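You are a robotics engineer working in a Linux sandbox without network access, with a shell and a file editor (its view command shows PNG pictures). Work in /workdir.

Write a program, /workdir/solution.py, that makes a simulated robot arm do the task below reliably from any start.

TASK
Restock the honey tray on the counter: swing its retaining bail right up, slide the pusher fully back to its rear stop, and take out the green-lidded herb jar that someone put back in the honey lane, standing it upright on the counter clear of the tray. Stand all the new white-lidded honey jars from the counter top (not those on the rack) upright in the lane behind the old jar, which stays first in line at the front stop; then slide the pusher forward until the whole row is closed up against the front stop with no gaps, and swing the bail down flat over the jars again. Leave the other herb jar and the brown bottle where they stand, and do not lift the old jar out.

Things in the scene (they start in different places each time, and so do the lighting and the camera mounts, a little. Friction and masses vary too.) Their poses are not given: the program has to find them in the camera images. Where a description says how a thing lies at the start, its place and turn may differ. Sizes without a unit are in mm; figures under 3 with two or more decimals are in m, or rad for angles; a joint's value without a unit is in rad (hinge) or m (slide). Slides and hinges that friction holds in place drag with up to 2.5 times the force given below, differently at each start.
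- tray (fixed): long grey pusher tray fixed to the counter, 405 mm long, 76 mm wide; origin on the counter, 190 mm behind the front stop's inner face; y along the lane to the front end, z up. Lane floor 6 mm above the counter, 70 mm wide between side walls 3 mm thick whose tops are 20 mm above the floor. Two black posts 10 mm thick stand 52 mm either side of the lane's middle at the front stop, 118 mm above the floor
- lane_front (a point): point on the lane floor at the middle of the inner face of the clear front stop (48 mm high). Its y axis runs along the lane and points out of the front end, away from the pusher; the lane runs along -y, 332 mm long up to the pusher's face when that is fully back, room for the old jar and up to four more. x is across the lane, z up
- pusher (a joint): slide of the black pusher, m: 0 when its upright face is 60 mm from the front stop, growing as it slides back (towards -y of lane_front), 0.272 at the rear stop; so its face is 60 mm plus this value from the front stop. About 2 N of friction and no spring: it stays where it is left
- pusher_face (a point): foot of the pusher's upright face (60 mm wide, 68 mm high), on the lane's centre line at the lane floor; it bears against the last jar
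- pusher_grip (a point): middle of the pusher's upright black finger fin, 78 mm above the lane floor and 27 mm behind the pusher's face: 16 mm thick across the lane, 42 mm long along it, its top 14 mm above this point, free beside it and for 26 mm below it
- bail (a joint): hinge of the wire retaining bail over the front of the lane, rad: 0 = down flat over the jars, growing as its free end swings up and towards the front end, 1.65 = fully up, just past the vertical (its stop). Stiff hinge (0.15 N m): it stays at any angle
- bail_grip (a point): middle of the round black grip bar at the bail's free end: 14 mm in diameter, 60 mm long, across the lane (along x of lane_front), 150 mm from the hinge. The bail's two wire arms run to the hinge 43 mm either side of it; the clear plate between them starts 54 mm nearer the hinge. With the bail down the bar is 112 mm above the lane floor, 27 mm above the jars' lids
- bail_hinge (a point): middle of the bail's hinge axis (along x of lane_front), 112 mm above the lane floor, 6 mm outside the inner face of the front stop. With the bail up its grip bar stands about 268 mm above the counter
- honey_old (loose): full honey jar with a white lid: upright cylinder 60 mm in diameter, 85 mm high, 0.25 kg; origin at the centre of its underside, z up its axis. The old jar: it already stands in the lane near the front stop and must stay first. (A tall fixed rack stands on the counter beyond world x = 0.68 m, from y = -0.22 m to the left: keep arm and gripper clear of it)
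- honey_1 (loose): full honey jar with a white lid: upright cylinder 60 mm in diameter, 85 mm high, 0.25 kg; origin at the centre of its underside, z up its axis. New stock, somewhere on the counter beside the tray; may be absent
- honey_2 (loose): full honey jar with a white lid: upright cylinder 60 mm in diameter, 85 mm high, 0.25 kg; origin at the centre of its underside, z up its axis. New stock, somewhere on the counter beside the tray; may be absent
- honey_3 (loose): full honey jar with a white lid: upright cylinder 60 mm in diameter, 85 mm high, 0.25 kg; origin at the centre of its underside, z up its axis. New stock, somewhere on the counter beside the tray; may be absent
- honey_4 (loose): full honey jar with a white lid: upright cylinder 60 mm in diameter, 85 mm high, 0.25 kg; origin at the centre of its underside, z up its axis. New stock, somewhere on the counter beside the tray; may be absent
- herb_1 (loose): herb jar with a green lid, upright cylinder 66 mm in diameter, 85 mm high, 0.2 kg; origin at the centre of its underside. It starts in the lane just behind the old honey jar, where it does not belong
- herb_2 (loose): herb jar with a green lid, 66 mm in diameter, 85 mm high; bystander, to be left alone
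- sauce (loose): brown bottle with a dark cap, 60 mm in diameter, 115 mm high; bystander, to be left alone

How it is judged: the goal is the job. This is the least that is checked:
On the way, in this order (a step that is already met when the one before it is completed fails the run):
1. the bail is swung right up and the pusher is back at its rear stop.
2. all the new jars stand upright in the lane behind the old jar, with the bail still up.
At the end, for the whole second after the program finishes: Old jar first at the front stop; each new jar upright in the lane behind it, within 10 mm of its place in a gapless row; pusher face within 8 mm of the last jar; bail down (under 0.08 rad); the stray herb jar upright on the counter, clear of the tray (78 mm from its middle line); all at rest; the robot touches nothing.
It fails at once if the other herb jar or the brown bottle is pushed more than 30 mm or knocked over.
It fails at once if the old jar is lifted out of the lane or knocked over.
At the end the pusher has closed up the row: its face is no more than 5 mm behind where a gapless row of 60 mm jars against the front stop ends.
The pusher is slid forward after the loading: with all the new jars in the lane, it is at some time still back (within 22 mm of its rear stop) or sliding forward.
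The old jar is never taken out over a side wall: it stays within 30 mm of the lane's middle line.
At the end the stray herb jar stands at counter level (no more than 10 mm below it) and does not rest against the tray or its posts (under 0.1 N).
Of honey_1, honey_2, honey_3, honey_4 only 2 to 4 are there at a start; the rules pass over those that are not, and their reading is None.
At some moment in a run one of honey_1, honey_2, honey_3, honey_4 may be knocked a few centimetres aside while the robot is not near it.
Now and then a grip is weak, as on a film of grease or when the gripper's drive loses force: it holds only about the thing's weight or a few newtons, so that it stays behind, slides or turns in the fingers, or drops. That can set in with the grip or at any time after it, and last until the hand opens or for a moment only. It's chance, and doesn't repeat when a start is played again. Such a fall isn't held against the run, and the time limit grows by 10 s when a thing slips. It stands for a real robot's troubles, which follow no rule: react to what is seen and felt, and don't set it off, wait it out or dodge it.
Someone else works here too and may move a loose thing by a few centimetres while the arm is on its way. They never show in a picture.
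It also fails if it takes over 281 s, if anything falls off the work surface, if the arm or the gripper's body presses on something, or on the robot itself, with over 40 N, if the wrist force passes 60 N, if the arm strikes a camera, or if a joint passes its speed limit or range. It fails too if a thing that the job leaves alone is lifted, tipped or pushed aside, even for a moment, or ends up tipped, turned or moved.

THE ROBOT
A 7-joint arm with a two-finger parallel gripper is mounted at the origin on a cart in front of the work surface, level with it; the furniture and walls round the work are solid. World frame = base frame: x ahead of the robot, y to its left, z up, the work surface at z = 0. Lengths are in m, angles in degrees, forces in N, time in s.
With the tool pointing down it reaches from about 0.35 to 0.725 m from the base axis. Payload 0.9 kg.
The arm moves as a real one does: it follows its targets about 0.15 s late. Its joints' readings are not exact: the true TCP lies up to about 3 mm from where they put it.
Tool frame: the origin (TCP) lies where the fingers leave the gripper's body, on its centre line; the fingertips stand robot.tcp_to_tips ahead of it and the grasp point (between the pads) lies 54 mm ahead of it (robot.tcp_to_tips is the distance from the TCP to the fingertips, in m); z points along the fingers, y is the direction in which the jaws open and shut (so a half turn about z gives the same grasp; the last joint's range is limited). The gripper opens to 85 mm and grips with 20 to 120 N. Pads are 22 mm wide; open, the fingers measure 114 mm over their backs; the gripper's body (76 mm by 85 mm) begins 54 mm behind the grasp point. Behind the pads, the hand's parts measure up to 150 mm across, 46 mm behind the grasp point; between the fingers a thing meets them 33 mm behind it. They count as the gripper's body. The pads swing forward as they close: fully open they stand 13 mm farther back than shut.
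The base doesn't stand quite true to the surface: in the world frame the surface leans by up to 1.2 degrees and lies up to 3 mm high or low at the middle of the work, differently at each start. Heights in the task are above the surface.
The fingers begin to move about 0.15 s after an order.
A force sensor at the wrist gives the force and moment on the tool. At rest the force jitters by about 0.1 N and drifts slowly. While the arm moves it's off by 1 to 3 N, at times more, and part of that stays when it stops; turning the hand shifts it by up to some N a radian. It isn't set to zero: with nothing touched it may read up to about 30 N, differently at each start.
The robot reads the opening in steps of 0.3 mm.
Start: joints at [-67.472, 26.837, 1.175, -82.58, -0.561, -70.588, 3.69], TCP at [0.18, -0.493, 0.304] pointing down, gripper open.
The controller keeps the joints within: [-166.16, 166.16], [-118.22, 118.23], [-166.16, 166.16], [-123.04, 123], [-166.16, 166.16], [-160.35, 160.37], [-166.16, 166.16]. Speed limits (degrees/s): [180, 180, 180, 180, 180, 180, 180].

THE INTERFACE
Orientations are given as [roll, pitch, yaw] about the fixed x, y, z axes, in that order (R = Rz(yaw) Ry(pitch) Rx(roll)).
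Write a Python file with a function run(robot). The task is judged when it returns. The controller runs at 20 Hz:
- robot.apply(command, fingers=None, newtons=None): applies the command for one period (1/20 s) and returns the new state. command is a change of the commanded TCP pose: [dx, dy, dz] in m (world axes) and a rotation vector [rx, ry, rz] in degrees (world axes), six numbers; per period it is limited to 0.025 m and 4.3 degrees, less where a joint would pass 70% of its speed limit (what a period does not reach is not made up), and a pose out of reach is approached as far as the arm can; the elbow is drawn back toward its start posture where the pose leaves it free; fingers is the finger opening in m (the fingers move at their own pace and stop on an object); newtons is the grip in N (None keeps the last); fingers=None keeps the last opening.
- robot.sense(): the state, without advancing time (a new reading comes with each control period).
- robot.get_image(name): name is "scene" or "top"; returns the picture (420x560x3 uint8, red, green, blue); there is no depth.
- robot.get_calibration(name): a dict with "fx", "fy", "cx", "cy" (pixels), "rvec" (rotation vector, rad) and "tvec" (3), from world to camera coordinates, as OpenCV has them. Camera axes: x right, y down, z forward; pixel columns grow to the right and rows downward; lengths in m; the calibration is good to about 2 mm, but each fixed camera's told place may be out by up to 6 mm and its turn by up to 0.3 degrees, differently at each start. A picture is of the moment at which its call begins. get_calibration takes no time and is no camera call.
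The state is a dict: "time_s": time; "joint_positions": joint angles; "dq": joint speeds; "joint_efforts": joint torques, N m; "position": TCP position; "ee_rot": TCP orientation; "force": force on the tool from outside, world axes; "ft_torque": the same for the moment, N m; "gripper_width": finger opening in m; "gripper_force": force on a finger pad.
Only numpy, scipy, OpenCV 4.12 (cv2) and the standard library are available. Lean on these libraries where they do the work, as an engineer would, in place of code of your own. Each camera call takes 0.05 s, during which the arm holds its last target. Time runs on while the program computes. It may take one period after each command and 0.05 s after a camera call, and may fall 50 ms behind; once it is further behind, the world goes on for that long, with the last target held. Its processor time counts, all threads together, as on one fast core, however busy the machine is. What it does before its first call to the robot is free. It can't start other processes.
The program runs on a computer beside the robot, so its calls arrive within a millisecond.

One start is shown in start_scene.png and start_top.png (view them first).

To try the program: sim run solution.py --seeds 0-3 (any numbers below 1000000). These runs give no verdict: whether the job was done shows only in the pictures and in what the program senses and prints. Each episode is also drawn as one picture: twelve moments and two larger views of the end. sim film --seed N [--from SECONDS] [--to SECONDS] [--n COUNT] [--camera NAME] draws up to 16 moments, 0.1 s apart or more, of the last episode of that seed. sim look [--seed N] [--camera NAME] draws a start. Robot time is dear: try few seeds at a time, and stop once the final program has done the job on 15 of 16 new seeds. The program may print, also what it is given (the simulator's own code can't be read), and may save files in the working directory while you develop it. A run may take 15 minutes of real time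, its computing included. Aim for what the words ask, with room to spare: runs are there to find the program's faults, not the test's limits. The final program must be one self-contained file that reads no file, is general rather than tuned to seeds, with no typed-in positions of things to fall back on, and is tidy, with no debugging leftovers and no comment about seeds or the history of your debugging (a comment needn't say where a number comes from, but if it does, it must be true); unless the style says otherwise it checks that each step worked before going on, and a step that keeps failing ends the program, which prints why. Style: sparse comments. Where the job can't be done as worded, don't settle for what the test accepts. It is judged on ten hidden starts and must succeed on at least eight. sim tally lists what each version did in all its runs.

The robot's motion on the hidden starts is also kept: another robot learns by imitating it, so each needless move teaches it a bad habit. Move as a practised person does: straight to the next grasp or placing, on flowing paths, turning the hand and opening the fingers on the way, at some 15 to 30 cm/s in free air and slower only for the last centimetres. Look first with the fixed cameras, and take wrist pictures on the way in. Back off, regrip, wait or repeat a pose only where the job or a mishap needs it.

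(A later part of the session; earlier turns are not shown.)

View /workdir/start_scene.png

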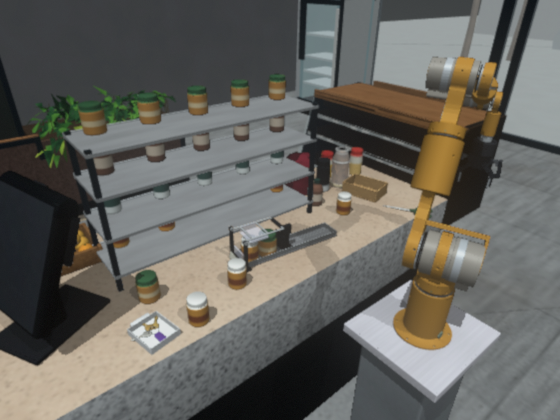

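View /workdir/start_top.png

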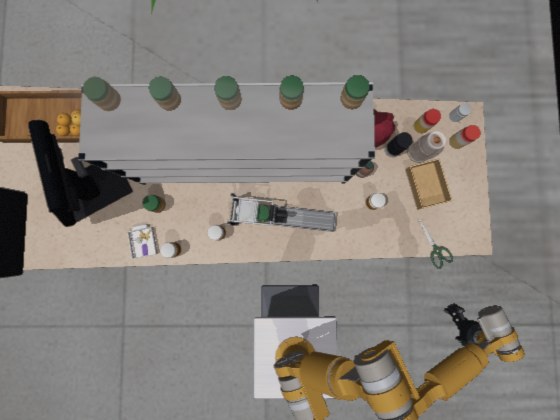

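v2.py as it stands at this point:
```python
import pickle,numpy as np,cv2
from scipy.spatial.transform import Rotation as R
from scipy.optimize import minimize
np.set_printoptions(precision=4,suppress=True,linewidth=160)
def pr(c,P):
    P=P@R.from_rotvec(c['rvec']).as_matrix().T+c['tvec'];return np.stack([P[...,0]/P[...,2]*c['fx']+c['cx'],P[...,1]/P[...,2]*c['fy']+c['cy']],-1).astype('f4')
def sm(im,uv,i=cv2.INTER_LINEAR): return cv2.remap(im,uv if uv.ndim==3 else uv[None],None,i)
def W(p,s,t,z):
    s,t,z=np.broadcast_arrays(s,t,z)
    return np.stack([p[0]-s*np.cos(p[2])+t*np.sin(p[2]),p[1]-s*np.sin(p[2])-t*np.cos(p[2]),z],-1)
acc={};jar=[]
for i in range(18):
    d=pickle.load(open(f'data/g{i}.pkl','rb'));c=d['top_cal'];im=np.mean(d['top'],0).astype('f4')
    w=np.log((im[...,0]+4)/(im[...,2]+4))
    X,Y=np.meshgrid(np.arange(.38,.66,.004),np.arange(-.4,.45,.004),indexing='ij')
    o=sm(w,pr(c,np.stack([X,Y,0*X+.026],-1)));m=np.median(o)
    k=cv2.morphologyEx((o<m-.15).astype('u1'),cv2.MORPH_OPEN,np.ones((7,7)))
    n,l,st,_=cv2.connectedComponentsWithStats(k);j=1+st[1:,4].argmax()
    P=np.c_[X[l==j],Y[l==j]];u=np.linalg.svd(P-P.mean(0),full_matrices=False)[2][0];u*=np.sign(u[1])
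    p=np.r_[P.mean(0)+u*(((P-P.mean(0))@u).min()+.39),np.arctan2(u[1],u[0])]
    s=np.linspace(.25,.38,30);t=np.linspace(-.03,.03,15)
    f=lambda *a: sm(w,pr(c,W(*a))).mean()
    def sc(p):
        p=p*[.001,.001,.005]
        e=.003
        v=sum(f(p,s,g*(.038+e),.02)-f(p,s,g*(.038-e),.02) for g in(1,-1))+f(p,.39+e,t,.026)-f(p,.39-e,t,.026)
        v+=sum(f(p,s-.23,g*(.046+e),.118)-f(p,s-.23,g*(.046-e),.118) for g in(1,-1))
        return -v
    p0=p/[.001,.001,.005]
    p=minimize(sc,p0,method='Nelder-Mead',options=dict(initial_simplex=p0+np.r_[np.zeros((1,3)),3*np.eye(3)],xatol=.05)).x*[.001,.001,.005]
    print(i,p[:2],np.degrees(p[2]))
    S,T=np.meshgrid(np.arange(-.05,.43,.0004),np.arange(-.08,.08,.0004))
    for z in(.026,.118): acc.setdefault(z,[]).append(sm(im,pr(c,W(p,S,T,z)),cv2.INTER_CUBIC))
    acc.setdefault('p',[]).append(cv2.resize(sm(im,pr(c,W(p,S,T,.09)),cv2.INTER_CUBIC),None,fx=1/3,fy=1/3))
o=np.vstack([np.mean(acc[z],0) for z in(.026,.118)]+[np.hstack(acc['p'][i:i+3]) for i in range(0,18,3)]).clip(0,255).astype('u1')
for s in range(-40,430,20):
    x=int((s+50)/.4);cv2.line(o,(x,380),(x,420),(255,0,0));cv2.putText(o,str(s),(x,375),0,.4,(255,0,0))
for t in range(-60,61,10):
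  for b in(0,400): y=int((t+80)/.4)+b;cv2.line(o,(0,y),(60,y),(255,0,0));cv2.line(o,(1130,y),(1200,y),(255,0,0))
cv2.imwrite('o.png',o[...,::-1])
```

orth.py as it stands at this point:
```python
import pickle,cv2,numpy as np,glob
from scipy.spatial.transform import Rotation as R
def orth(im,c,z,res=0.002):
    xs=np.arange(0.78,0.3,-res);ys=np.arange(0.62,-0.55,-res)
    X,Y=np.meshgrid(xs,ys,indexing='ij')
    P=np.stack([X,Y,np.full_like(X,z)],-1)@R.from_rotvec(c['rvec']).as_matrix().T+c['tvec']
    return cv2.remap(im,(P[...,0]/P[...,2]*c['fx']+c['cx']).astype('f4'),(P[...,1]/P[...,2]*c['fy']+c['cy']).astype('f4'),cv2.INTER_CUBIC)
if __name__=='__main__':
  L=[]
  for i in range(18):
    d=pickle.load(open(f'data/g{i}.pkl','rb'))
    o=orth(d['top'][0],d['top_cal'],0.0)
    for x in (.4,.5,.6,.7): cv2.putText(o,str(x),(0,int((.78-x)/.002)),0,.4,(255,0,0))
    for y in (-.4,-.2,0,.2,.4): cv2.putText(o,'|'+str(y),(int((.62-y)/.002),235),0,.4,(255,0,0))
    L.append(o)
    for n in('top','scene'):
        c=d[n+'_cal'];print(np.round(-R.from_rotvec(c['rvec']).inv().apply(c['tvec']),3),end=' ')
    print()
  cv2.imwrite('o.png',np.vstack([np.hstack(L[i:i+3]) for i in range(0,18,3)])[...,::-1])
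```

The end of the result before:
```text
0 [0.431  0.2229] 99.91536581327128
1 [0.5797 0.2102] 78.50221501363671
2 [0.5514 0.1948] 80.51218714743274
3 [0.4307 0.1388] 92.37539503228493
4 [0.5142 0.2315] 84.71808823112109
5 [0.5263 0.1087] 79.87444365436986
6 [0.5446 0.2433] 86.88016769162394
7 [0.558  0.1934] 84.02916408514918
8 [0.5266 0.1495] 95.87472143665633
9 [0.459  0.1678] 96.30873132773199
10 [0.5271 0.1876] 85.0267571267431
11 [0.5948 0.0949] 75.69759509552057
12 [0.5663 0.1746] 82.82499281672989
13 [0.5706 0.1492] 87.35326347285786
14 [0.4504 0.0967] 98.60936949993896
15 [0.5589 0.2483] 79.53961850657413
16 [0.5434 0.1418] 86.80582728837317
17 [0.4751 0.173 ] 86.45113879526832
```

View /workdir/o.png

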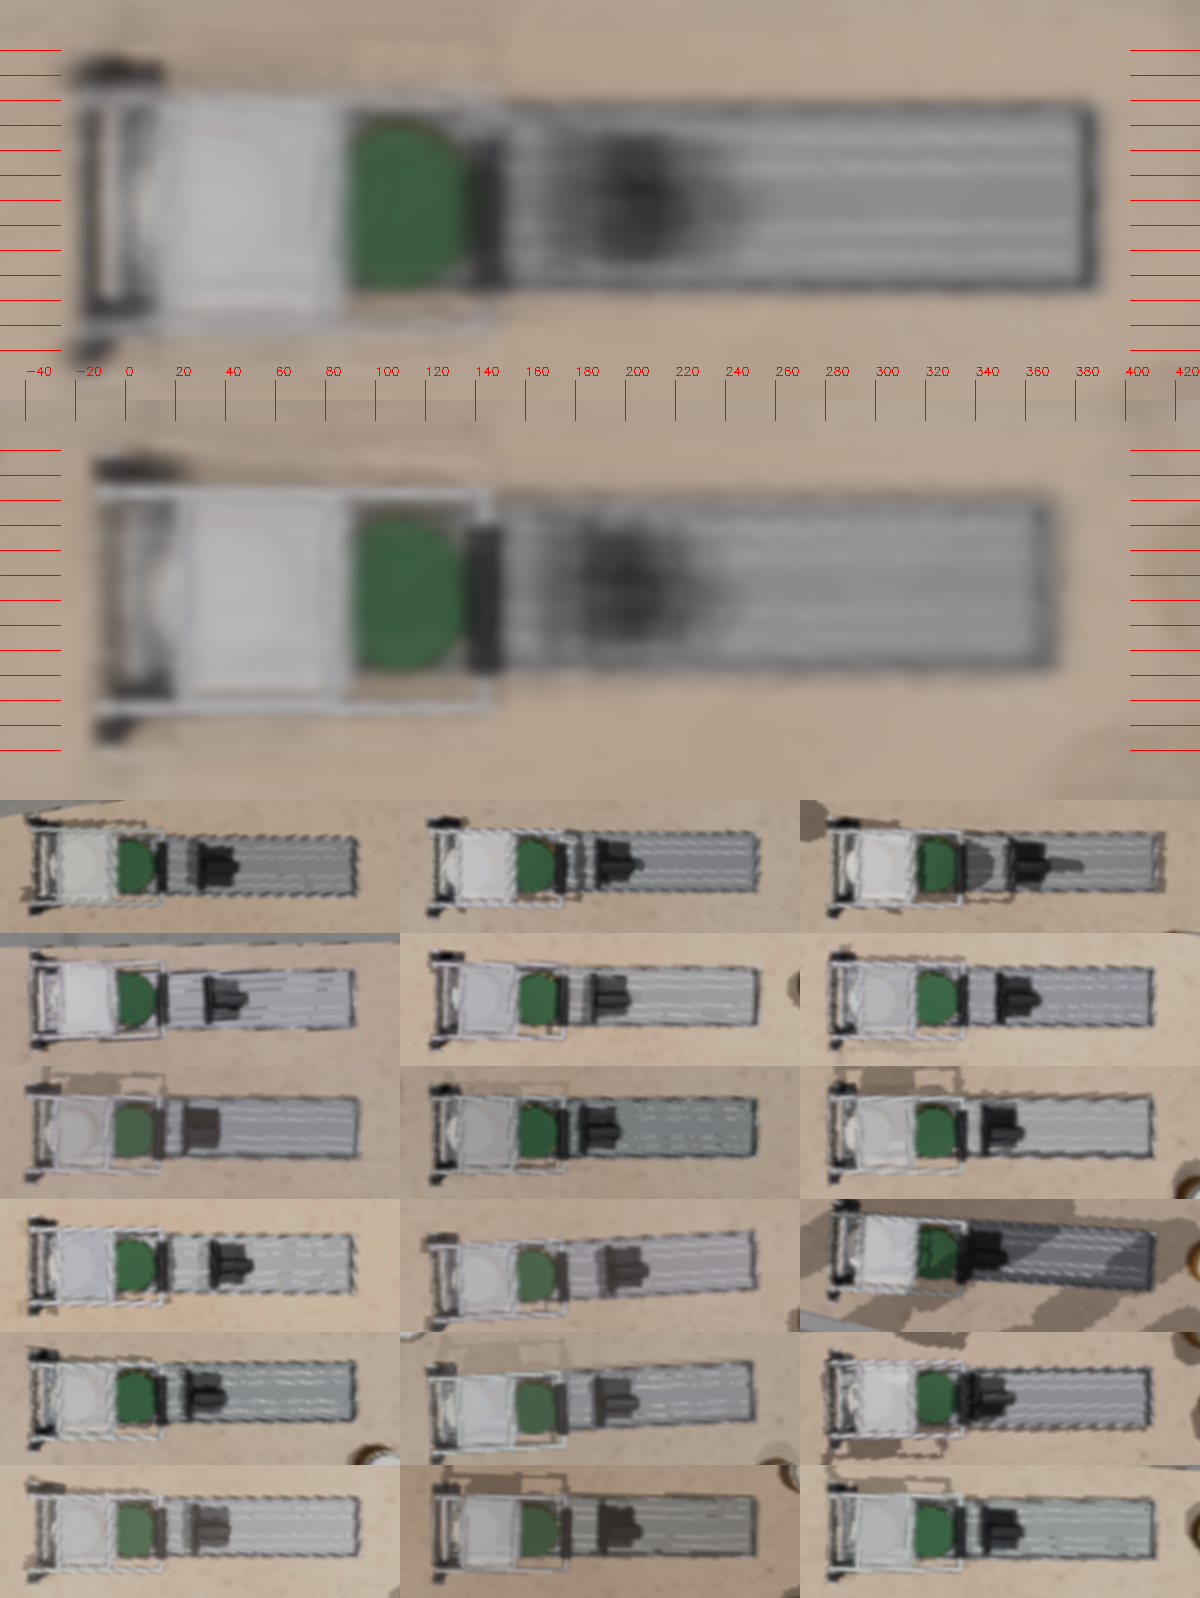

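```bash
cd /workdir; mkdir -p src; cat > src/a_head.py <<'E'
"""Restock the honey tray: bail up, pusher back, stray jar out, new jars in, row closed, bail down.

Lane coordinates are s (behind the front stop), t (across) and z (above the counter).
A hand pose is [x, y, z, yaw, tilt] of the grasp point; a positive tilt leans the wrist
towards the tool's -x. Positions are kept as the top camera sees them, and the arm adds
an offset to them that it learns by touching the tray.
"""
from dataclasses import dataclass, field

import cv2
import numpy as np
from scipy.ndimage import uniform_filter1d
from scipy.optimize import minimize
from scipy.spatial.transform import Rotation

cv2.setNumThreads(1)

DT = 0.05
TRIES = 4

FLOOR = 0.006
LANE_LENGTH = 0.332
TRAY_END = 0.390
FIN_S, FIN_Z = 0.027, FLOOR + 0.081
HINGE_S, HINGE_Z = -0.006, FLOOR + 0.112
BAIL_ARM, BAIL_UP, BAR_INSET = 0.150, 1.65, 0.003
JAR_HEIGHT, PITCH = 0.085, 0.060
RADIUS = {"honey": 0.030, "herb": 0.033, "sauce": 0.030}
RACK_X, RACK_Y = 0.68, -0.22
WORK_X, WORK_Y = (0.37, 0.68), (-0.52, 0.58)

TCP_TO_GRASP, WRIST_TO_GRASP = 0.054, 0.284
OPEN = 0.085
GRASP_Z = 0.067
EMPTY_Z, CARRY_Z, OVER_BAIL_Z = 0.140, GRASP_Z + 0.120, 0.315
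FAST, SLOW, CREEP = 0.28, 0.07, 0.025
ACCEL = 0.8
METRIC = np.array([1, 1, 1, 0.004, 0.004])
UP = np.array([0, 0, 1.0, 0, 0])


class Failure(Exception):
    """A step that cannot be completed."""


def ramp(value, zero, one):
    return np.clip((value - zero) / (one - zero), 0, 1)


def grid(*axes):
    return np.stack(np.meshgrid(*axes, indexing="ij"), -1).reshape(-1, len(axes))


def ring(radius, z, count, start=0.0, span=2 * np.pi):
    angle = start + span * (np.arange(count) + 0.5) / count
    return np.c_[radius * np.cos(angle), radius * np.sin(angle), np.full(count, z)]


def at_height(pose, z):
    return np.r_[pose[:2], z, pose[3:]]


class Lane:
    def __init__(self, x, y, heading):
        self.front = np.array([x, y, 0.0])
        self.yaw = np.degrees(heading)
        self.back = -np.array([np.cos(heading), np.sin(heading), 0])
        self.across = np.array([np.sin(heading), -np.cos(heading), 0])
        self.axes = np.array([self.back, self.across, [0, 0, 1]])

    def point(self, stz):
        return self.front + np.asarray(stz) @ self.axes

    def local(self, xy):
        return (np.asarray(xy) - self.front[:2]) @ self.axes[:2, :2].T

    def pose(self, s, z, turn=0.0, tilt=0.0):
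        return np.r_[self.point([s, 0, z]), self.yaw + turn, tilt]

    def bar_pose(self, angle):
        return self.pose(HINGE_S + BAIL_ARM * np.cos(angle),
                         HINGE_Z + BAIL_ARM * np.sin(angle) + BAR_INSET, turn=-90)


E
cat > src/b_vision.py <<'E'
# ---------------------------------------------------------------- seeing

class Camera:
    def __init__(self, calibration):
        self.rotation = Rotation.from_rotvec(calibration["rvec"]).as_matrix()
        self.shift = np.asarray(calibration["tvec"], float)
        self.focal = np.array([calibration["fx"], calibration["fy"]])
        self.middle = np.array([calibration["cx"], calibration["cy"]])
        self.position = -self.shift @ self.rotation
        self.overhead = self.rotation[2, 2] < -0.9

    def depth(self, points):
        return points @ self.rotation[2] + self.shift[2]

    def project(self, points):
        p = points @ self.rotation.T + self.shift
        return (p[..., :2] / p[..., 2:] * self.focal + self.middle).astype(np.float32)


class View:
    """One picture as colour-class maps, with the parts that the arm hides masked out."""

    def __init__(self, camera, image, links):
        self.camera = camera
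        self.clear = np.ones(image.shape[:2], np.float32)
        for a, b, radius in links:
            for p in np.linspace(a, b, 2 + int(2 * np.linalg.norm(b - a) / radius)):
                size = radius * camera.focal[0] / camera.depth(p) + 2
                cv2.circle(self.clear, tuple(int(u) for u in camera.project(p)), int(size), 0, -1)
        # Log colour ratios ignore shadows; they are scaled by the counter's and the tray's own.
        red, green, self.blue = cv2.split(cv2.log(image.astype(np.float32) + 4))
        warm, self.cool = red - self.blue, green - red
        patch = grid(np.linspace(0.40, 0.65, 20), np.linspace(-0.4, 0.45, 50), [0.0])
        patch = patch[self.sample(self.clear, patch) > 0.9]
        neutral, counter = np.percentile(self.sample(warm, patch), [4, 55]).astype(np.float32)
        self.warm = (warm - neutral) / max(counter - neutral, np.float32(0.2))
        self.cool -= np.median(self.sample(self.cool, patch))
        self.light = green - np.median(self.sample(green, patch))
        self.green = ramp(self.cool, 0.2, 0.4) * ramp(self.light, -2.2, -1.7)
        self.white = ramp(self.warm, 0.9, 0.35) * ramp(self.light, -1.0, -0.7) * (1 - self.green)
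        self.amber = ramp(self.warm, 1.15, 1.7)

    def sample(self, plane, points):
        uv = self.camera.project(points)
        values = cv2.remap(plane, np.atleast_2d(uv[..., 0]), np.atleast_2d(uv[..., 1]), cv2.INTER_LINEAR)
        return values.reshape(points.shape[:-1])

    def pattern(self, plane, centres, offsets):
        """Values of a plane at the same pattern of offsets round each of the centres."""
        middle = centres.mean(0) + offsets.mean(0)
        shape = self.camera.project(centres.mean(0) + offsets) - self.camera.project(middle)
        uv = self.camera.project(centres + offsets.mean(0))
        return cv2.remap(plane, uv[:, :1] + shape[:, 0], uv[:, 1:] + shape[:, 1], cv2.INTER_LINEAR)

    def jar_score(self, kind, centres):
        """How much each place looks like a standing jar: 0 to 1, or NaN where it is hidden."""
        lid = self.white if kind == "honey" else self.green
        radius = RADIUS[kind] - 0.0015

        def look(plane, offsets):
            return self.pattern(plane, centres, offsets)

        face = np.r_[ring(0.02, JAR_HEIGHT, 12), ring(0.009, JAR_HEIGHT, 5)]
        if self.camera.overhead:
            inner, outer = ring(radius - 0.004, 0.08, 24), ring(radius + 0.004, 0.08, 24)
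            rim = look(lid, inner) - look(lid, outer)
            if kind == "honey":
                rim = 0.6 * rim + 1.2 * (look(self.blue, inner) - look(self.blue, outer))
            score = look(lid, face).mean(1) * np.clip(rim, 0, 1).mean(1)
            return np.where(look(self.clear, outer).mean(1) > 0.85, score, np.nan)
        towards = self.camera.position - centres.mean(0)
        facing = np.arctan2(towards[1], towards[0])

        def band(r, heights, span, count):
            return np.vstack([ring(r, z, count, facing - span / 2, span) for z in heights])

        body = band(radius, [0.006, 0.03, 0.05, 0.06], 2.4, 6)
        cap = np.r_[face, band(radius, [0.076], 2.4, 6), ring(radius - 0.004, JAR_HEIGHT, 10)]
        flanks = band(radius + 0.008, [0.02, 0.035, 0.05], 2 * np.pi, 2)
        beyond = ring(radius + 0.009, JAR_HEIGHT, 8, facing + np.pi / 2, np.pi)
        score = (look(self.amber, body).mean(1) * look(lid, cap).mean(1)
                 * (1 - 0.4 * look(self.amber, flanks).mean(1)) * (1 - 0.3 * look(lid, beyond).mean(1)))
        return np.where(look(self.clear, np.r_[body, cap]).mean(1) > 0.9, score, np.nan)

    def best_jar(self, kind, centres):
        """The best of the places, refined: (xy, score), with a score of NaN if all are hidden."""
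        scores = self.jar_score(kind, centres)
        if np.isnan(scores).all():
            return centres[0, :2], np.nan
        steps = np.arange(-5, 6) * 0.001
        centres = centres[np.nanargmax(scores)] + grid(steps, steps, [0.0])
        scores = np.nan_to_num(self.jar_score(kind, centres))
        weights = np.maximum(scores - 0.93 * scores.max(), 1e-9)
        return np.average(centres[:, :2], 0, weights), scores.max()

    def counter_jars(self, kind, lane):
        xs, ys = np.arange(*WORK_X, 0.005), np.arange(*WORK_Y, 0.005)
        centres = grid(xs, ys, [0.0])
        s, t = lane.local(centres[:, :2]).T
        scores = np.nan_to_num(self.jar_score(kind, centres))
        scores[(abs(t) < 0.055) & (s > -0.035) & (s < TRAY_END + 0.02)] = 0
        found = []
        while scores.max() > 0.3:
            near = np.linalg.norm(centres - centres[scores.argmax()], axis=1)
            xy, score = self.best_jar(kind, centres[near < 0.008])
            if score > 0.5:
                found.append(xy)
            scores[near < 0.05] = 0
        return found

    def lane_jars(self, kind, lane, end):
        """Where jars stand in the lane, front to back."""
        places = grid(np.arange(0.026, end - 0.02, 0.002), np.linspace(-0.006, 0.006, 5), [FLOOR])
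        scores = np.nan_to_num(self.jar_score(kind, lane.point(places)))
        found = []
        while scores.max() > 0.2:
            near = abs(places[:, 0] - places[scores.argmax(), 0])
            found.append(self.best_jar(kind, lane.point(places[near < 0.003]))[0])
            scores[near < 0.052] = 0
        return sorted(found, key=lambda xy: lane.local(xy)[0])

    def bottle(self):
        """The brown bottle: a dark green cap on a brown shoulder."""
        centres = grid(np.arange(WORK_X[0], 0.78, 0.003), np.arange(*WORK_Y, 0.003), [0.0])
        cap = ring(0.006, 0.113, 6)
        centres = centres[self.sample(self.cool, centres + cap.mean(0)) > 0.22][:20000]
        if len(centres) == 0:
            return None
        cool = self.sample(self.cool, centres[:, None] + cap)
        brown = self.sample(self.cool, centres[:, None] + ring(0.022, 0.082, 16))
        scores = ramp(cool, 0.0, 0.5).mean(1) * ramp(brown, 0.0, -0.2).mean(1)
        return centres[scores.argmax(), :2] if scores.max() > 0.25 else None

    def tray(self):
        """Fit the tray's grey outline, the bail's wires and its black bar."""
        def contrast(plane, lane, points, step, low, high):
            step = np.array(step)
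            a = np.clip(self.sample(plane, lane.point(points + step)), low, high)
            return (a - np.clip(self.sample(plane, lane.point(points - step)), low, high)).mean()

        def misfit(p):
            lane = Lane(*(p * scale))
            total = contrast(self.warm, lane, grid([TRAY_END], across, [0.024]), [0.003, 0, 0], 0, 1)
            for side in (-1, 1):
                wall = grid(np.linspace(0.17, 0.38, 40), [side * 0.038], [0.022])
                wire = grid(np.linspace(0.02, 0.135, 24), [side * 0.045], [HINGE_Z])
                bar = grid([HINGE_S + BAIL_ARM + side * 0.007], across, [HINGE_Z])
                total += contrast(self.warm, lane, wall, [0, side * 0.003, 0], 0, 1)
                total += contrast(self.warm, lane, wire, [0, side * 0.003, 0], 0, 1) * 0.7
                total += contrast(self.light, lane, bar, [side * 0.003, 0, 0], -2, -0.5) * 0.3
            return -total

        across, scale = np.linspace(-0.026, 0.026, 12), np.array([0.001, 0.001, 0.005])
        xs, ys = np.arange(0.33, 0.70, 0.004), np.arange(-0.45, 0.45, 0.004)
        places = grid(xs, ys, [0.04]).reshape(len(xs), len(ys), 3)
        grey = ramp(self.sample(self.warm, places), 0.8, 0.4).astype(np.float32)
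        cells = grid(np.arange(-55, 56) * 0.004, np.arange(-55, 56) * 0.004)
        best = (-np.inf,)
        for heading in np.radians(np.arange(54, 127, 2)):
            s, t = abs(Lane(0, 0, heading).local(cells)).T
            inside = (s < 0.202) & (t < 0.038)
            border = (s < 0.218) & (t < 0.056) & ~inside
            kernel = (inside / inside.sum() - border / border.sum()).reshape(111, 111)
            _, value, _, (j, i) = cv2.minMaxLoc(cv2.filter2D(grey, -1, kernel))
            best = max(best, (value, xs[i] + 0.188 * np.cos(heading), ys[j] + 0.188 * np.sin(heading), heading))
        if best[0] < 0.4:
            raise Failure("the tray is not to be seen")
        fit = np.array(best[1:]) / scale
        for size in (4, 1.5):
            simplex = fit + size * np.r_[[[-0.5] * 3], np.eye(3)]
            fit = minimize(misfit, fit, method="Nelder-Mead",
                           options={"initial_simplex": simplex, "xatol": 0.1, "fatol": 0.01}).x
        return Lane(*(fit * scale))

    def pusher_face(self, lane):
        """How far the pusher's face is behind the front stop, or None if it is not in sight."""
        faces = np.arange(0.12, LANE_LENGTH + 0.012, 0.001)
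        centres = lane.point(grid(faces, [0], [0]))[:, None]
        sides = [-0.022, -0.016, 0.016, 0.022]
        black = np.r_[grid([0.004], sides, [0.072]), grid(np.linspace(0.006, 0.044, 6), [0], [0.096])]
        before = grid([-0.007], sides, [0.03])
        behind = grid([0.055], [-0.004, 0.004], [0.09])
        black, before, behind = (centres + p @ lane.axes for p in (black, before, behind))
        light = np.clip(self.light, -2.5, -0.3)
        dark = self.sample(light, black).mean(1)
        scores = 0.65 * self.sample(light, before).mean(1) + 0.35 * self.sample(light, behind).mean(1) - dark
        scores[(self.sample(self.clear, black).min(1) < 0.9) | (dark > -0.7)] = 0
        return np.average(faces, 0, np.maximum(scores - 0.95 * scores.max(), 0)) if scores.max() > 0.3 else None

    def counter_map(self):
        """Places on the counter, the free radius round each, and the x of the counter's edge."""
        xs, ys = np.arange(0.30, 0.72, 0.005), np.arange(*WORK_Y, 0.005)
        places = grid(xs, ys, [0.0]).reshape(len(xs), len(ys), 3)
        bare = (abs(self.sample(self.warm, places) - 1) < 0.4) & (abs(self.sample(self.cool, places)) < 0.12)
        bare = cv2.medianBlur(bare.astype(np.uint8), 3)
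        room = cv2.distanceTransform(bare, cv2.DIST_L2, 5) * 0.005
        return places[::3, ::3, :2].reshape(-1, 2), room[::3, ::3].ravel(), xs[np.argmax(bare.mean(1) > 0.5)]


E
cat > t_vis.py <<'E'
import pickle,time
exec(open('src/a_head.py').read()+open('src/b_vision.py').read())
np.set_printoptions(precision=3,suppress=True,linewidth=200)
L=[]
for i in range(18):
    d=pickle.load(open(f'data/g{i}.pkl','rb'))
    t0=time.time();ct,cs=Camera(d['top_cal']),Camera(d['scene_cal'])
    v=View(ct,d['top'][0],[]);t1=time.time();w=View(cs,d['scene'][0],[])
    lane=v.tray();t2=time.time();H=v.counter_jars('honey',lane);G=v.counter_jars('herb',lane);b=v.bottle();f=v.pusher_face(lane);e=v.counter_map()[2];t3=time.time()
    print(i,lane.front,round(lane.yaw,1),'bottle',b,'face',f,'edge',round(e,3),[lane.local(x) for x in v.lane_jars('herb',lane,.3)],np.array([t1-t0,t2-t1,t3-t2]))
    o=cv2.resize(d['top'][0],None,fx=3,fy=3,interpolation=cv2.INTER_CUBIC)
    def pl(Q,c=(255,0,0)): cv2.polylines(o,[(((ct.project(Q)+.5)*3-.5)*16).astype('i4')],True,c,1,cv2.LINE_AA,4)
    st=np.arange(-.06,.061,.004)
    for k,J in(('honey',H),('herb',G)):
      for x in J:
        t0=time.time();y,s=w.best_jar(k,np.r_[x,0]+grid(st,st,[0]));t1=time.time()
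        print('    ',k,x,round(float(v.best_jar(k,np.r_[x,0][None])[1]),2),'scene',(y-x)*1000,round(float(s),2),round(t1-t0,4))
        pl(np.r_[x,0]+ring(.0285,.08,30))
    if b is not None: pl(np.r_[b,0]+ring(.03,.08,30),(0,255,255))
    pl(lane.point([[.39,.038,.026],[.39,-.038,.026],[.15,-.038,.026],[.15,.038,.026]]));pl(lane.point([[-.006,.043,.118],[-.006,-.043,.118],[.144,-.043,.118],[.144,.043,.118]]),(0,0,255))
    if f: pl(lane.point([[f,.03,.074],[f,-.03,.074]]),(255,255,0));pl(lane.point([[f+.048,.008,.098],[f+.048,-.008,.098]]),(255,255,0))
    L.append(o[450:790,560:1220])
cv2.imwrite('o.png',np.vstack([np.hstack(L[i:i+3]) for i in range(0,18,3)])[...,::-1])
E
python3 t_vis.py
```

View /workdir/o.png

```text
Traceback (most recent call last):
  File "/workdir/t_vis.py", line 9, in <module>
    lane=v.tray();t2=time.time();H=v.counter_jars('honey',lane);G=v.counter_jars('herb',lane);b=v.bottle();f=v.pusher_face(lane);e=v.counter_map()[2];t3=time.time()
                                                                                                ~~~~~~~~^^
  File "<string>", line 210, in bottle
  File "<string>", line 129, in sample
cv2.error: OpenCV(4.12.0) /io/opencv/modules/imgproc/src/imgwarp.cpp:1713: error: (-215:Assertion failed) dst.cols < SHRT_MAX && dst.rows < SHRT_MAX && src.cols < SHRT_MAX && src.rows < SHRT_MAX in function 'remap'
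```

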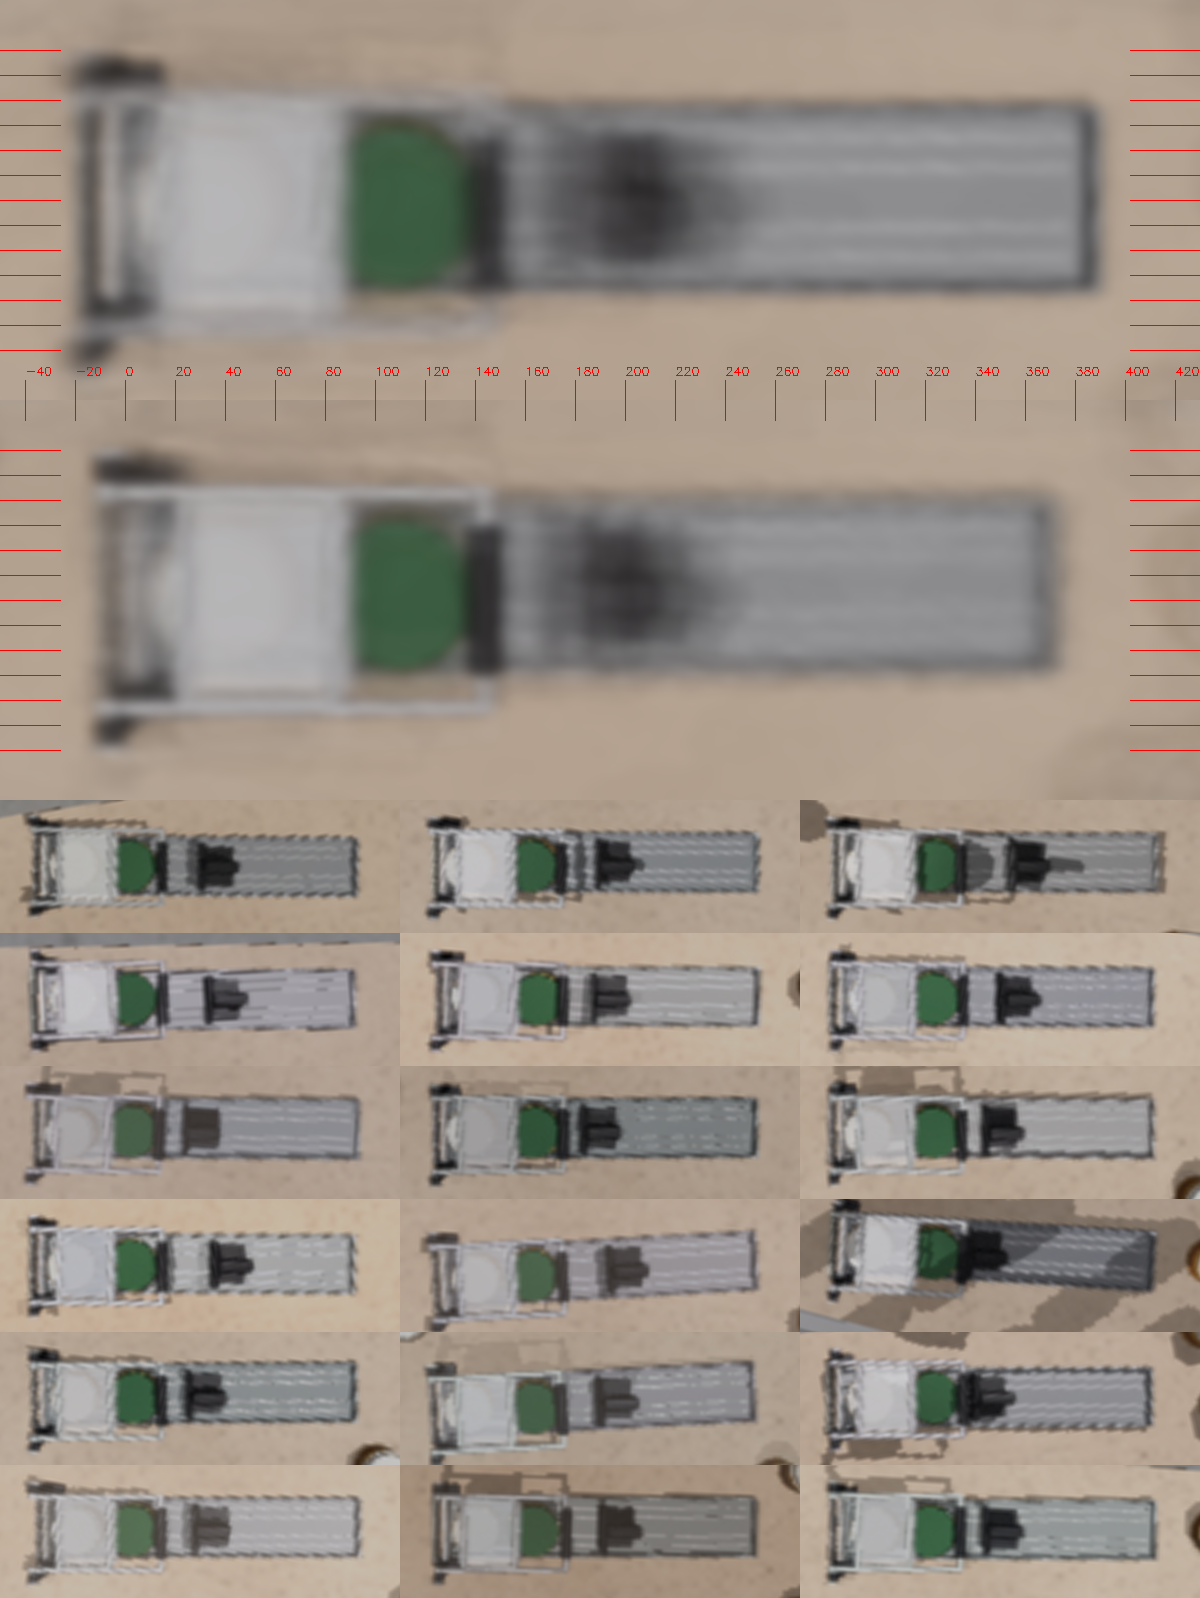

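```bash
cd /workdir; sed -i 's/np.arange(WORK_X\[0\], 0.78, 0.003), np.arange(\*WORK_Y, 0.003)/np.arange(WORK_X[0], 0.78, 0.004), np.arange(*WORK_Y, 0.004)/; s/ > 0.22\]\[:20000\]/ > 0.22]/' src/b_vision.py; python3 t_vis.py
```

View /workdir/o.png

```text
0 [0.322 0.175 0.   ] 91.5 bottle [ 0.734 -0.304] face None edge 0.365 [] [0.097 0.842 0.169]
     honey [0.564 0.244] 0.94 scene [1.007 0.098] 0.94 0.0069
     honey [ 0.635 -0.295] 0.89 scene [-1.37   3.357] 0.88 0.0098
     honey [0.537 0.33 ] 0.93 scene [ 1.642 -0.856] 0.87 0.0092
     honey [ 0.52  -0.272] 0.89 scene [0.129 1.842] 0.88 0.01
     herb [0.606 0.56 ] 0.93 scene [-2.565  1.659] 0.78 0.0067
     herb [0.449 0.117] 0.54 scene [ 4.71  -3.601] 0.1 0.0072
1 [0.318 0.535 0.   ] 91.7 bottle [ 0.726 -0.316] face None edge 0.37 [] [0.02  0.705 0.095]
     honey [0.458 0.224] 0.92 scene [-8.4   -4.536] 0.94 0.0058
     honey [ 0.436 -0.252] 0.89 scene [-16.311   4.652] 0.93 0.0056
     honey [0.492 0.487] 0.9 scene [-5.369 -8.456] 0.96 0.0064
     honey [ 0.628 -0.312] 0.89 scene [-18.886   7.783] 0.88 0.0068
     herb [0.586 0.515] 0.92 scene [-7.81  -4.813] 0.57 0.0064
     herb [0.558 0.103] 0.61 scene [-11.807  -1.466] 0.16 0.0052
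2 [0.552 0.195 0.   ] 80.5 bottle [ 0.702 -0.304] face 0.20094531299354768 edge 0.375 [array([ 0.113, -0.001])] [0.01 0.64 0.1 ]
     honey [0.511 0.301] 0.96 scene [-11.871   6.471] 0.9 0.0048
     honey [0.556 0.386] 0.93 scene [-10.157   4.774] 0.98 0.0061
     honey [ 0.598 -0.232] 0.96 scene [-19.287  22.492] 0.9 0.0053
     honey [ 0.562 -0.316] 0.97 scene [-22.751  26.997] 0.89 0.005
     herb [0.596 0.543] 0.94 scene [-10.329   6.402] 0.82 0.006
3 [0.442 0.139 0.   ] 90.2 bottle [ 0.742 -0.328] face 0.19682132096462743 edge 0.37 [array([ 0.109, -0.008])] [0.01  0.961 0.151]
     honey [0.531 0.347] 0.9 scene [2.661 7.903] 0.93 0.0095
     honey [ 0.508 -0.415] 0.88 scene [-0.339 11.412] 0.93 0.0057
     honey [ 0.642 -0.265] 0.88 scene [6.102 5.169] 0.87 0.0079
     honey [0.477 0.268] 0.91 scene [0.671 9.254] 0.93 0.0106
     herb [0.595 0.573] 0.91 scene [ 1.577 11.052] 0.71 0.0086
4 [0.514 0.231 0.   ] 84.7 bottle [ 0.698 -0.348] face 0.17781970967582691 edge 0.37 [array([ 0.114, -0.   ])] [0.013 0.958 0.124]
     honey [ 0.576 -0.33 ] 0.86 scene [2.683 8.544] 0.74 0.008
     honey [ 0.456 -0.236] 0.88 scene [2.491 6.172] 0.91 0.008
     honey [0.517 0.414] 0.89 scene [ 9.613 -0.283] 0.95 0.0043
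     herb [0.575 0.495] 0.91 scene [8.872 2.771] 0.86 0.009
5 [0.322 0.104 0.   ] 91.3 bottle [ 0.678 -0.304] face None edge 0.365 [] [0.011 0.861 0.158]
     honey [ 0.426 -0.424] 0.87 scene [ 15.06  -11.784] 0.93 0.0114
     honey [ 0.605 -0.243] 0.89 scene [12.751 -6.787] 0.82 0.0113
     honey [0.399 0.458] 0.8 scene [ 4.357 -2.31 ] 0.97 0.0076
     herb [0.578 0.527] 0.89 scene [-0.544  6.08 ] 0.64 0.0101
     herb [ 0.506 -0.001] 0.72 scene [13.026 -6.437] 0.16 0.0106
6 [0.319 0.36  0.   ] 91.9 bottle [ 0.71  -0.312] face None edge 0.37 [] [0.012 1.008 0.161]
     honey [0.436 0.419] 0.86 scene [12.963  0.04 ] 0.98 0.0102
     honey [ 0.612 -0.278] 0.88 scene [8.725 1.877] 0.89 0.0101
     honey [ 0.467 -0.383] 0.88 scene [ 9.118 -0.915] 0.93 0.0092
     herb [0.583 0.541] 0.64 scene [9.451 4.363] 0.86 0.0104
7 [0.559 0.193 0.   ] 83.9 bottle [ 0.746 -0.324] face 0.16567961699918685 edge 0.37 [array([ 0.111, -0.001])] [0.018 0.97  0.16 ]
     honey [0.449 0.355] 0.89 scene [-5.505  0.722] 0.95 0.0096
     honey [ 0.468 -0.305] 0.91 scene [-19.98   14.793] 0.91 0.0093
     honey [ 0.655 -0.263] 0.88 scene [-17.981  11.4  ] 0.88 0.0084
     honey [0.518 0.292] 0.91 scene [-3.48  -1.009] 0.51 0.0074
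     herb [0.606 0.489] 0.91 scene [-3.909 -0.176] 0.64 0.0089
8 [0.318 0.644 0.   ] 92.0 bottle [ 0.698 -0.372] face None edge 0.375 [] [0.014 1.079 0.165]
     honey [0.479 0.44 ] 0.89 scene [-14.62    3.575] 0.99 0.0104
     honey [0.502 0.25 ] 0.92 scene [-12.556   1.871] 0.93 0.009
     honey [ 0.663 -0.287] 0.9 scene [-12.602   4.378] 0.77 0.0092
     herb [0.578 0.51 ] 0.9 scene [-18.074   8.334] 0.85 0.009
     herb [0.538 0.039] 0.72 scene [-10.08   -4.415] 0.21 0.0094
9 [0.319 0.292 0.   ] 92.1 bottle [ 0.698 -0.304] face None edge 0.37 [] [0.013 1.059 0.16 ]
     honey [ 0.609 -0.349] 0.88 scene [13.867 -8.067] 0.87 0.0069
     honey [0.498 0.379] 0.9 scene [ 9.574 -0.674] 0.95 0.0055
     honey [0.405 0.322] 0.83 scene [ 9.962 -1.842] 0.94 0.0066
     honey [ 0.488 -0.411] 0.88 scene [13.73  -8.306] 0.87 0.0093
     honey [ 0.484 -0.009] 0.62 scene [ 6.543 61.944] 0.49 0.0058
     herb [0.559 0.512] 0.91 scene [5.367 3.364] 0.62 0.0078
     herb [0.471 0.059] 0.64 scene [15.738 -9.233] 0.07 0.0089
10 [0.32  0.335 0.   ] 91.8 bottle [ 0.714 -0.312] face None edge 0.37 [] [0.012 0.972 0.166]
     honey [ 0.56  -0.292] 0.9 scene [-2.645  0.138] 0.94 0.0114
     honey [0.423 0.376] 0.86 scene [ 6.237 -5.419] 0.98 0.0096
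     honey [ 0.439 -0.383] 0.87 scene [-2.995  0.469] 0.94 0.0089
     honey [0.478 0.491] 0.87 scene [ 6.919 -4.919] 0.98 0.0082
     honey [0.523 0.014] 0.55 scene [31.714 57.282] 0.43 0.0102
11 [0.574 0.099 0.   ] 79.3 bottle [ 0.718 -0.296] face 0.14646173230934226 edge 0.36 [array([ 0.111, -0.   ])] [0.016 0.983 0.151]
     honey [ 0.484 -0.355] 0.97 scene [-0.255  5.786] 0.9 0.0107
     honey [0.461 0.315] 0.93 scene [-5.117  8.278] 0.94 0.0129
     honey [ 0.63  -0.299] 0.92 scene [0.906 4.835] 0.86 0.0116
     herb [0.598 0.562] 0.92 scene [-9.63  11.443] 0.74 0.0041
12 [0.318 0.296 0.   ] 92.2 bottle [ 0.734 -0.3  ] face None edge 0.37 [] [0.017 1.098 0.132]
     honey [0.564 0.317] 0.89 scene [-1.231 -4.776] 0.94 0.0071
     honey [ 0.608 -0.252] 0.87 scene [  9.256 -15.856] 0.81 0.0082
     herb [0.608 0.521] 0.91 scene [-6.198  0.804] 0.72 0.0074
     herb [0.552 0.063] 0.67 scene [ 4.566 -8.043] 0.28 0.0083
13 [0.318 0.6   0.   ] 91.7 bottle [ 0.738 -0.344] face None edge 0.375 [] [0.011 0.81  0.151]
     honey [ 0.505 -0.398] 0.91 scene [-6.202 -4.202] 0.95 0.0084
     honey [0.529 0.413] 0.9 scene [-2.388 -5.721] 0.97 0.0087
     honey [0.473 0.2  ] 0.94 scene [-2.395 -7.29 ] 0.89 0.0083
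     honey [ 0.663 -0.274] 0.89 scene [-5.015 -4.454] 0.91 0.0089
     herb [0.618 0.529] 0.54 scene [-5.332 -2.927] 0.78 0.0072
14 [0.32 0.12 0.  ] 92.6 bottle [ 0.718 -0.352] face None edge 0.365 [] [0.01  0.768 0.163]
     honey [0.474 0.317] 0.93 scene [-0.439  4.003] 0.93 0.0098
     honey [ 0.531 -0.381] 0.91 scene [2.337 1.268] 0.91 0.0091
     honey [0.444 0.452] 0.9 scene [-0.762  4.011] 0.93 0.0071
     honey [ 0.429 -0.37 ] 0.8 scene [0.57  3.955] 0.92 0.0103
     herb [0.602 0.507] 0.93 scene [-1.912  5.701] 0.52 0.0095
     herb [ 0.466 -0.014] 0.68 scene [ 1.755 -6.117] 0.06 0.0096
15 [0.559 0.248 0.   ] 79.6 bottle [ 0.718 -0.3  ] face 0.17736831435851447 edge 0.37 [] [0.013 0.893 0.078]
     honey [ 0.575 -0.234] 0.84 scene [-20.934  11.226] 0.88 0.0078
     honey [ 0.474 -0.274] 0.86 scene [-21.077  13.83 ] 0.89 0.0061
     honey [0.484 0.43 ] 0.83 scene [-3.428 -5.82 ] 0.96 0.0088
     honey [0.414 0.27 ] 0.79 scene [-6.182 -2.83 ] 0.97 0.0066
16 [0.32  0.106 0.   ] 92.0 bottle None face None edge 0.365 [] [0.01  0.738 0.115]
     honey [0.551 0.275] 0.93 scene [14.323  0.155] 0.97 0.0051
     honey [ 0.445 -0.307] 0.92 scene [6.013 8.372] 0.92 0.0049
     honey [0.446 0.421] 0.9 scene [14.515 -1.432] 0.98 0.0051
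     honey [ 0.637 -0.314] 0.9 scene [6.631 8.197] 0.9 0.0047
     herb [0.593 0.565] 0.55 scene [13.444 -0.334] 0.85 0.0052
17 [0.318 0.175 0.   ] 92.2 bottle [ 0.714 -0.328] face None edge 0.365 [] [0.011 0.787 0.107]
     honey [0.44  0.404] 0.89 scene [-0.91  11.344] 0.97 0.0043
     honey [ 0.45  -0.293] 0.9 scene [ 0.451 13.369] 0.86 0.0042
     honey [0.427 0.293] 0.91 scene [-0.123 11.379] 0.94 0.0047
     honey [ 0.532 -0.357] 0.9 scene [ 1.179 13.142] 0.59 0.008
     herb [0.568 0.549] 0.9 scene [-4.222 14.891] 0.8 0.0067
     herb [0.469 0.065] 0.66 scene [3.837 8.727] 0.23 0.0046
```

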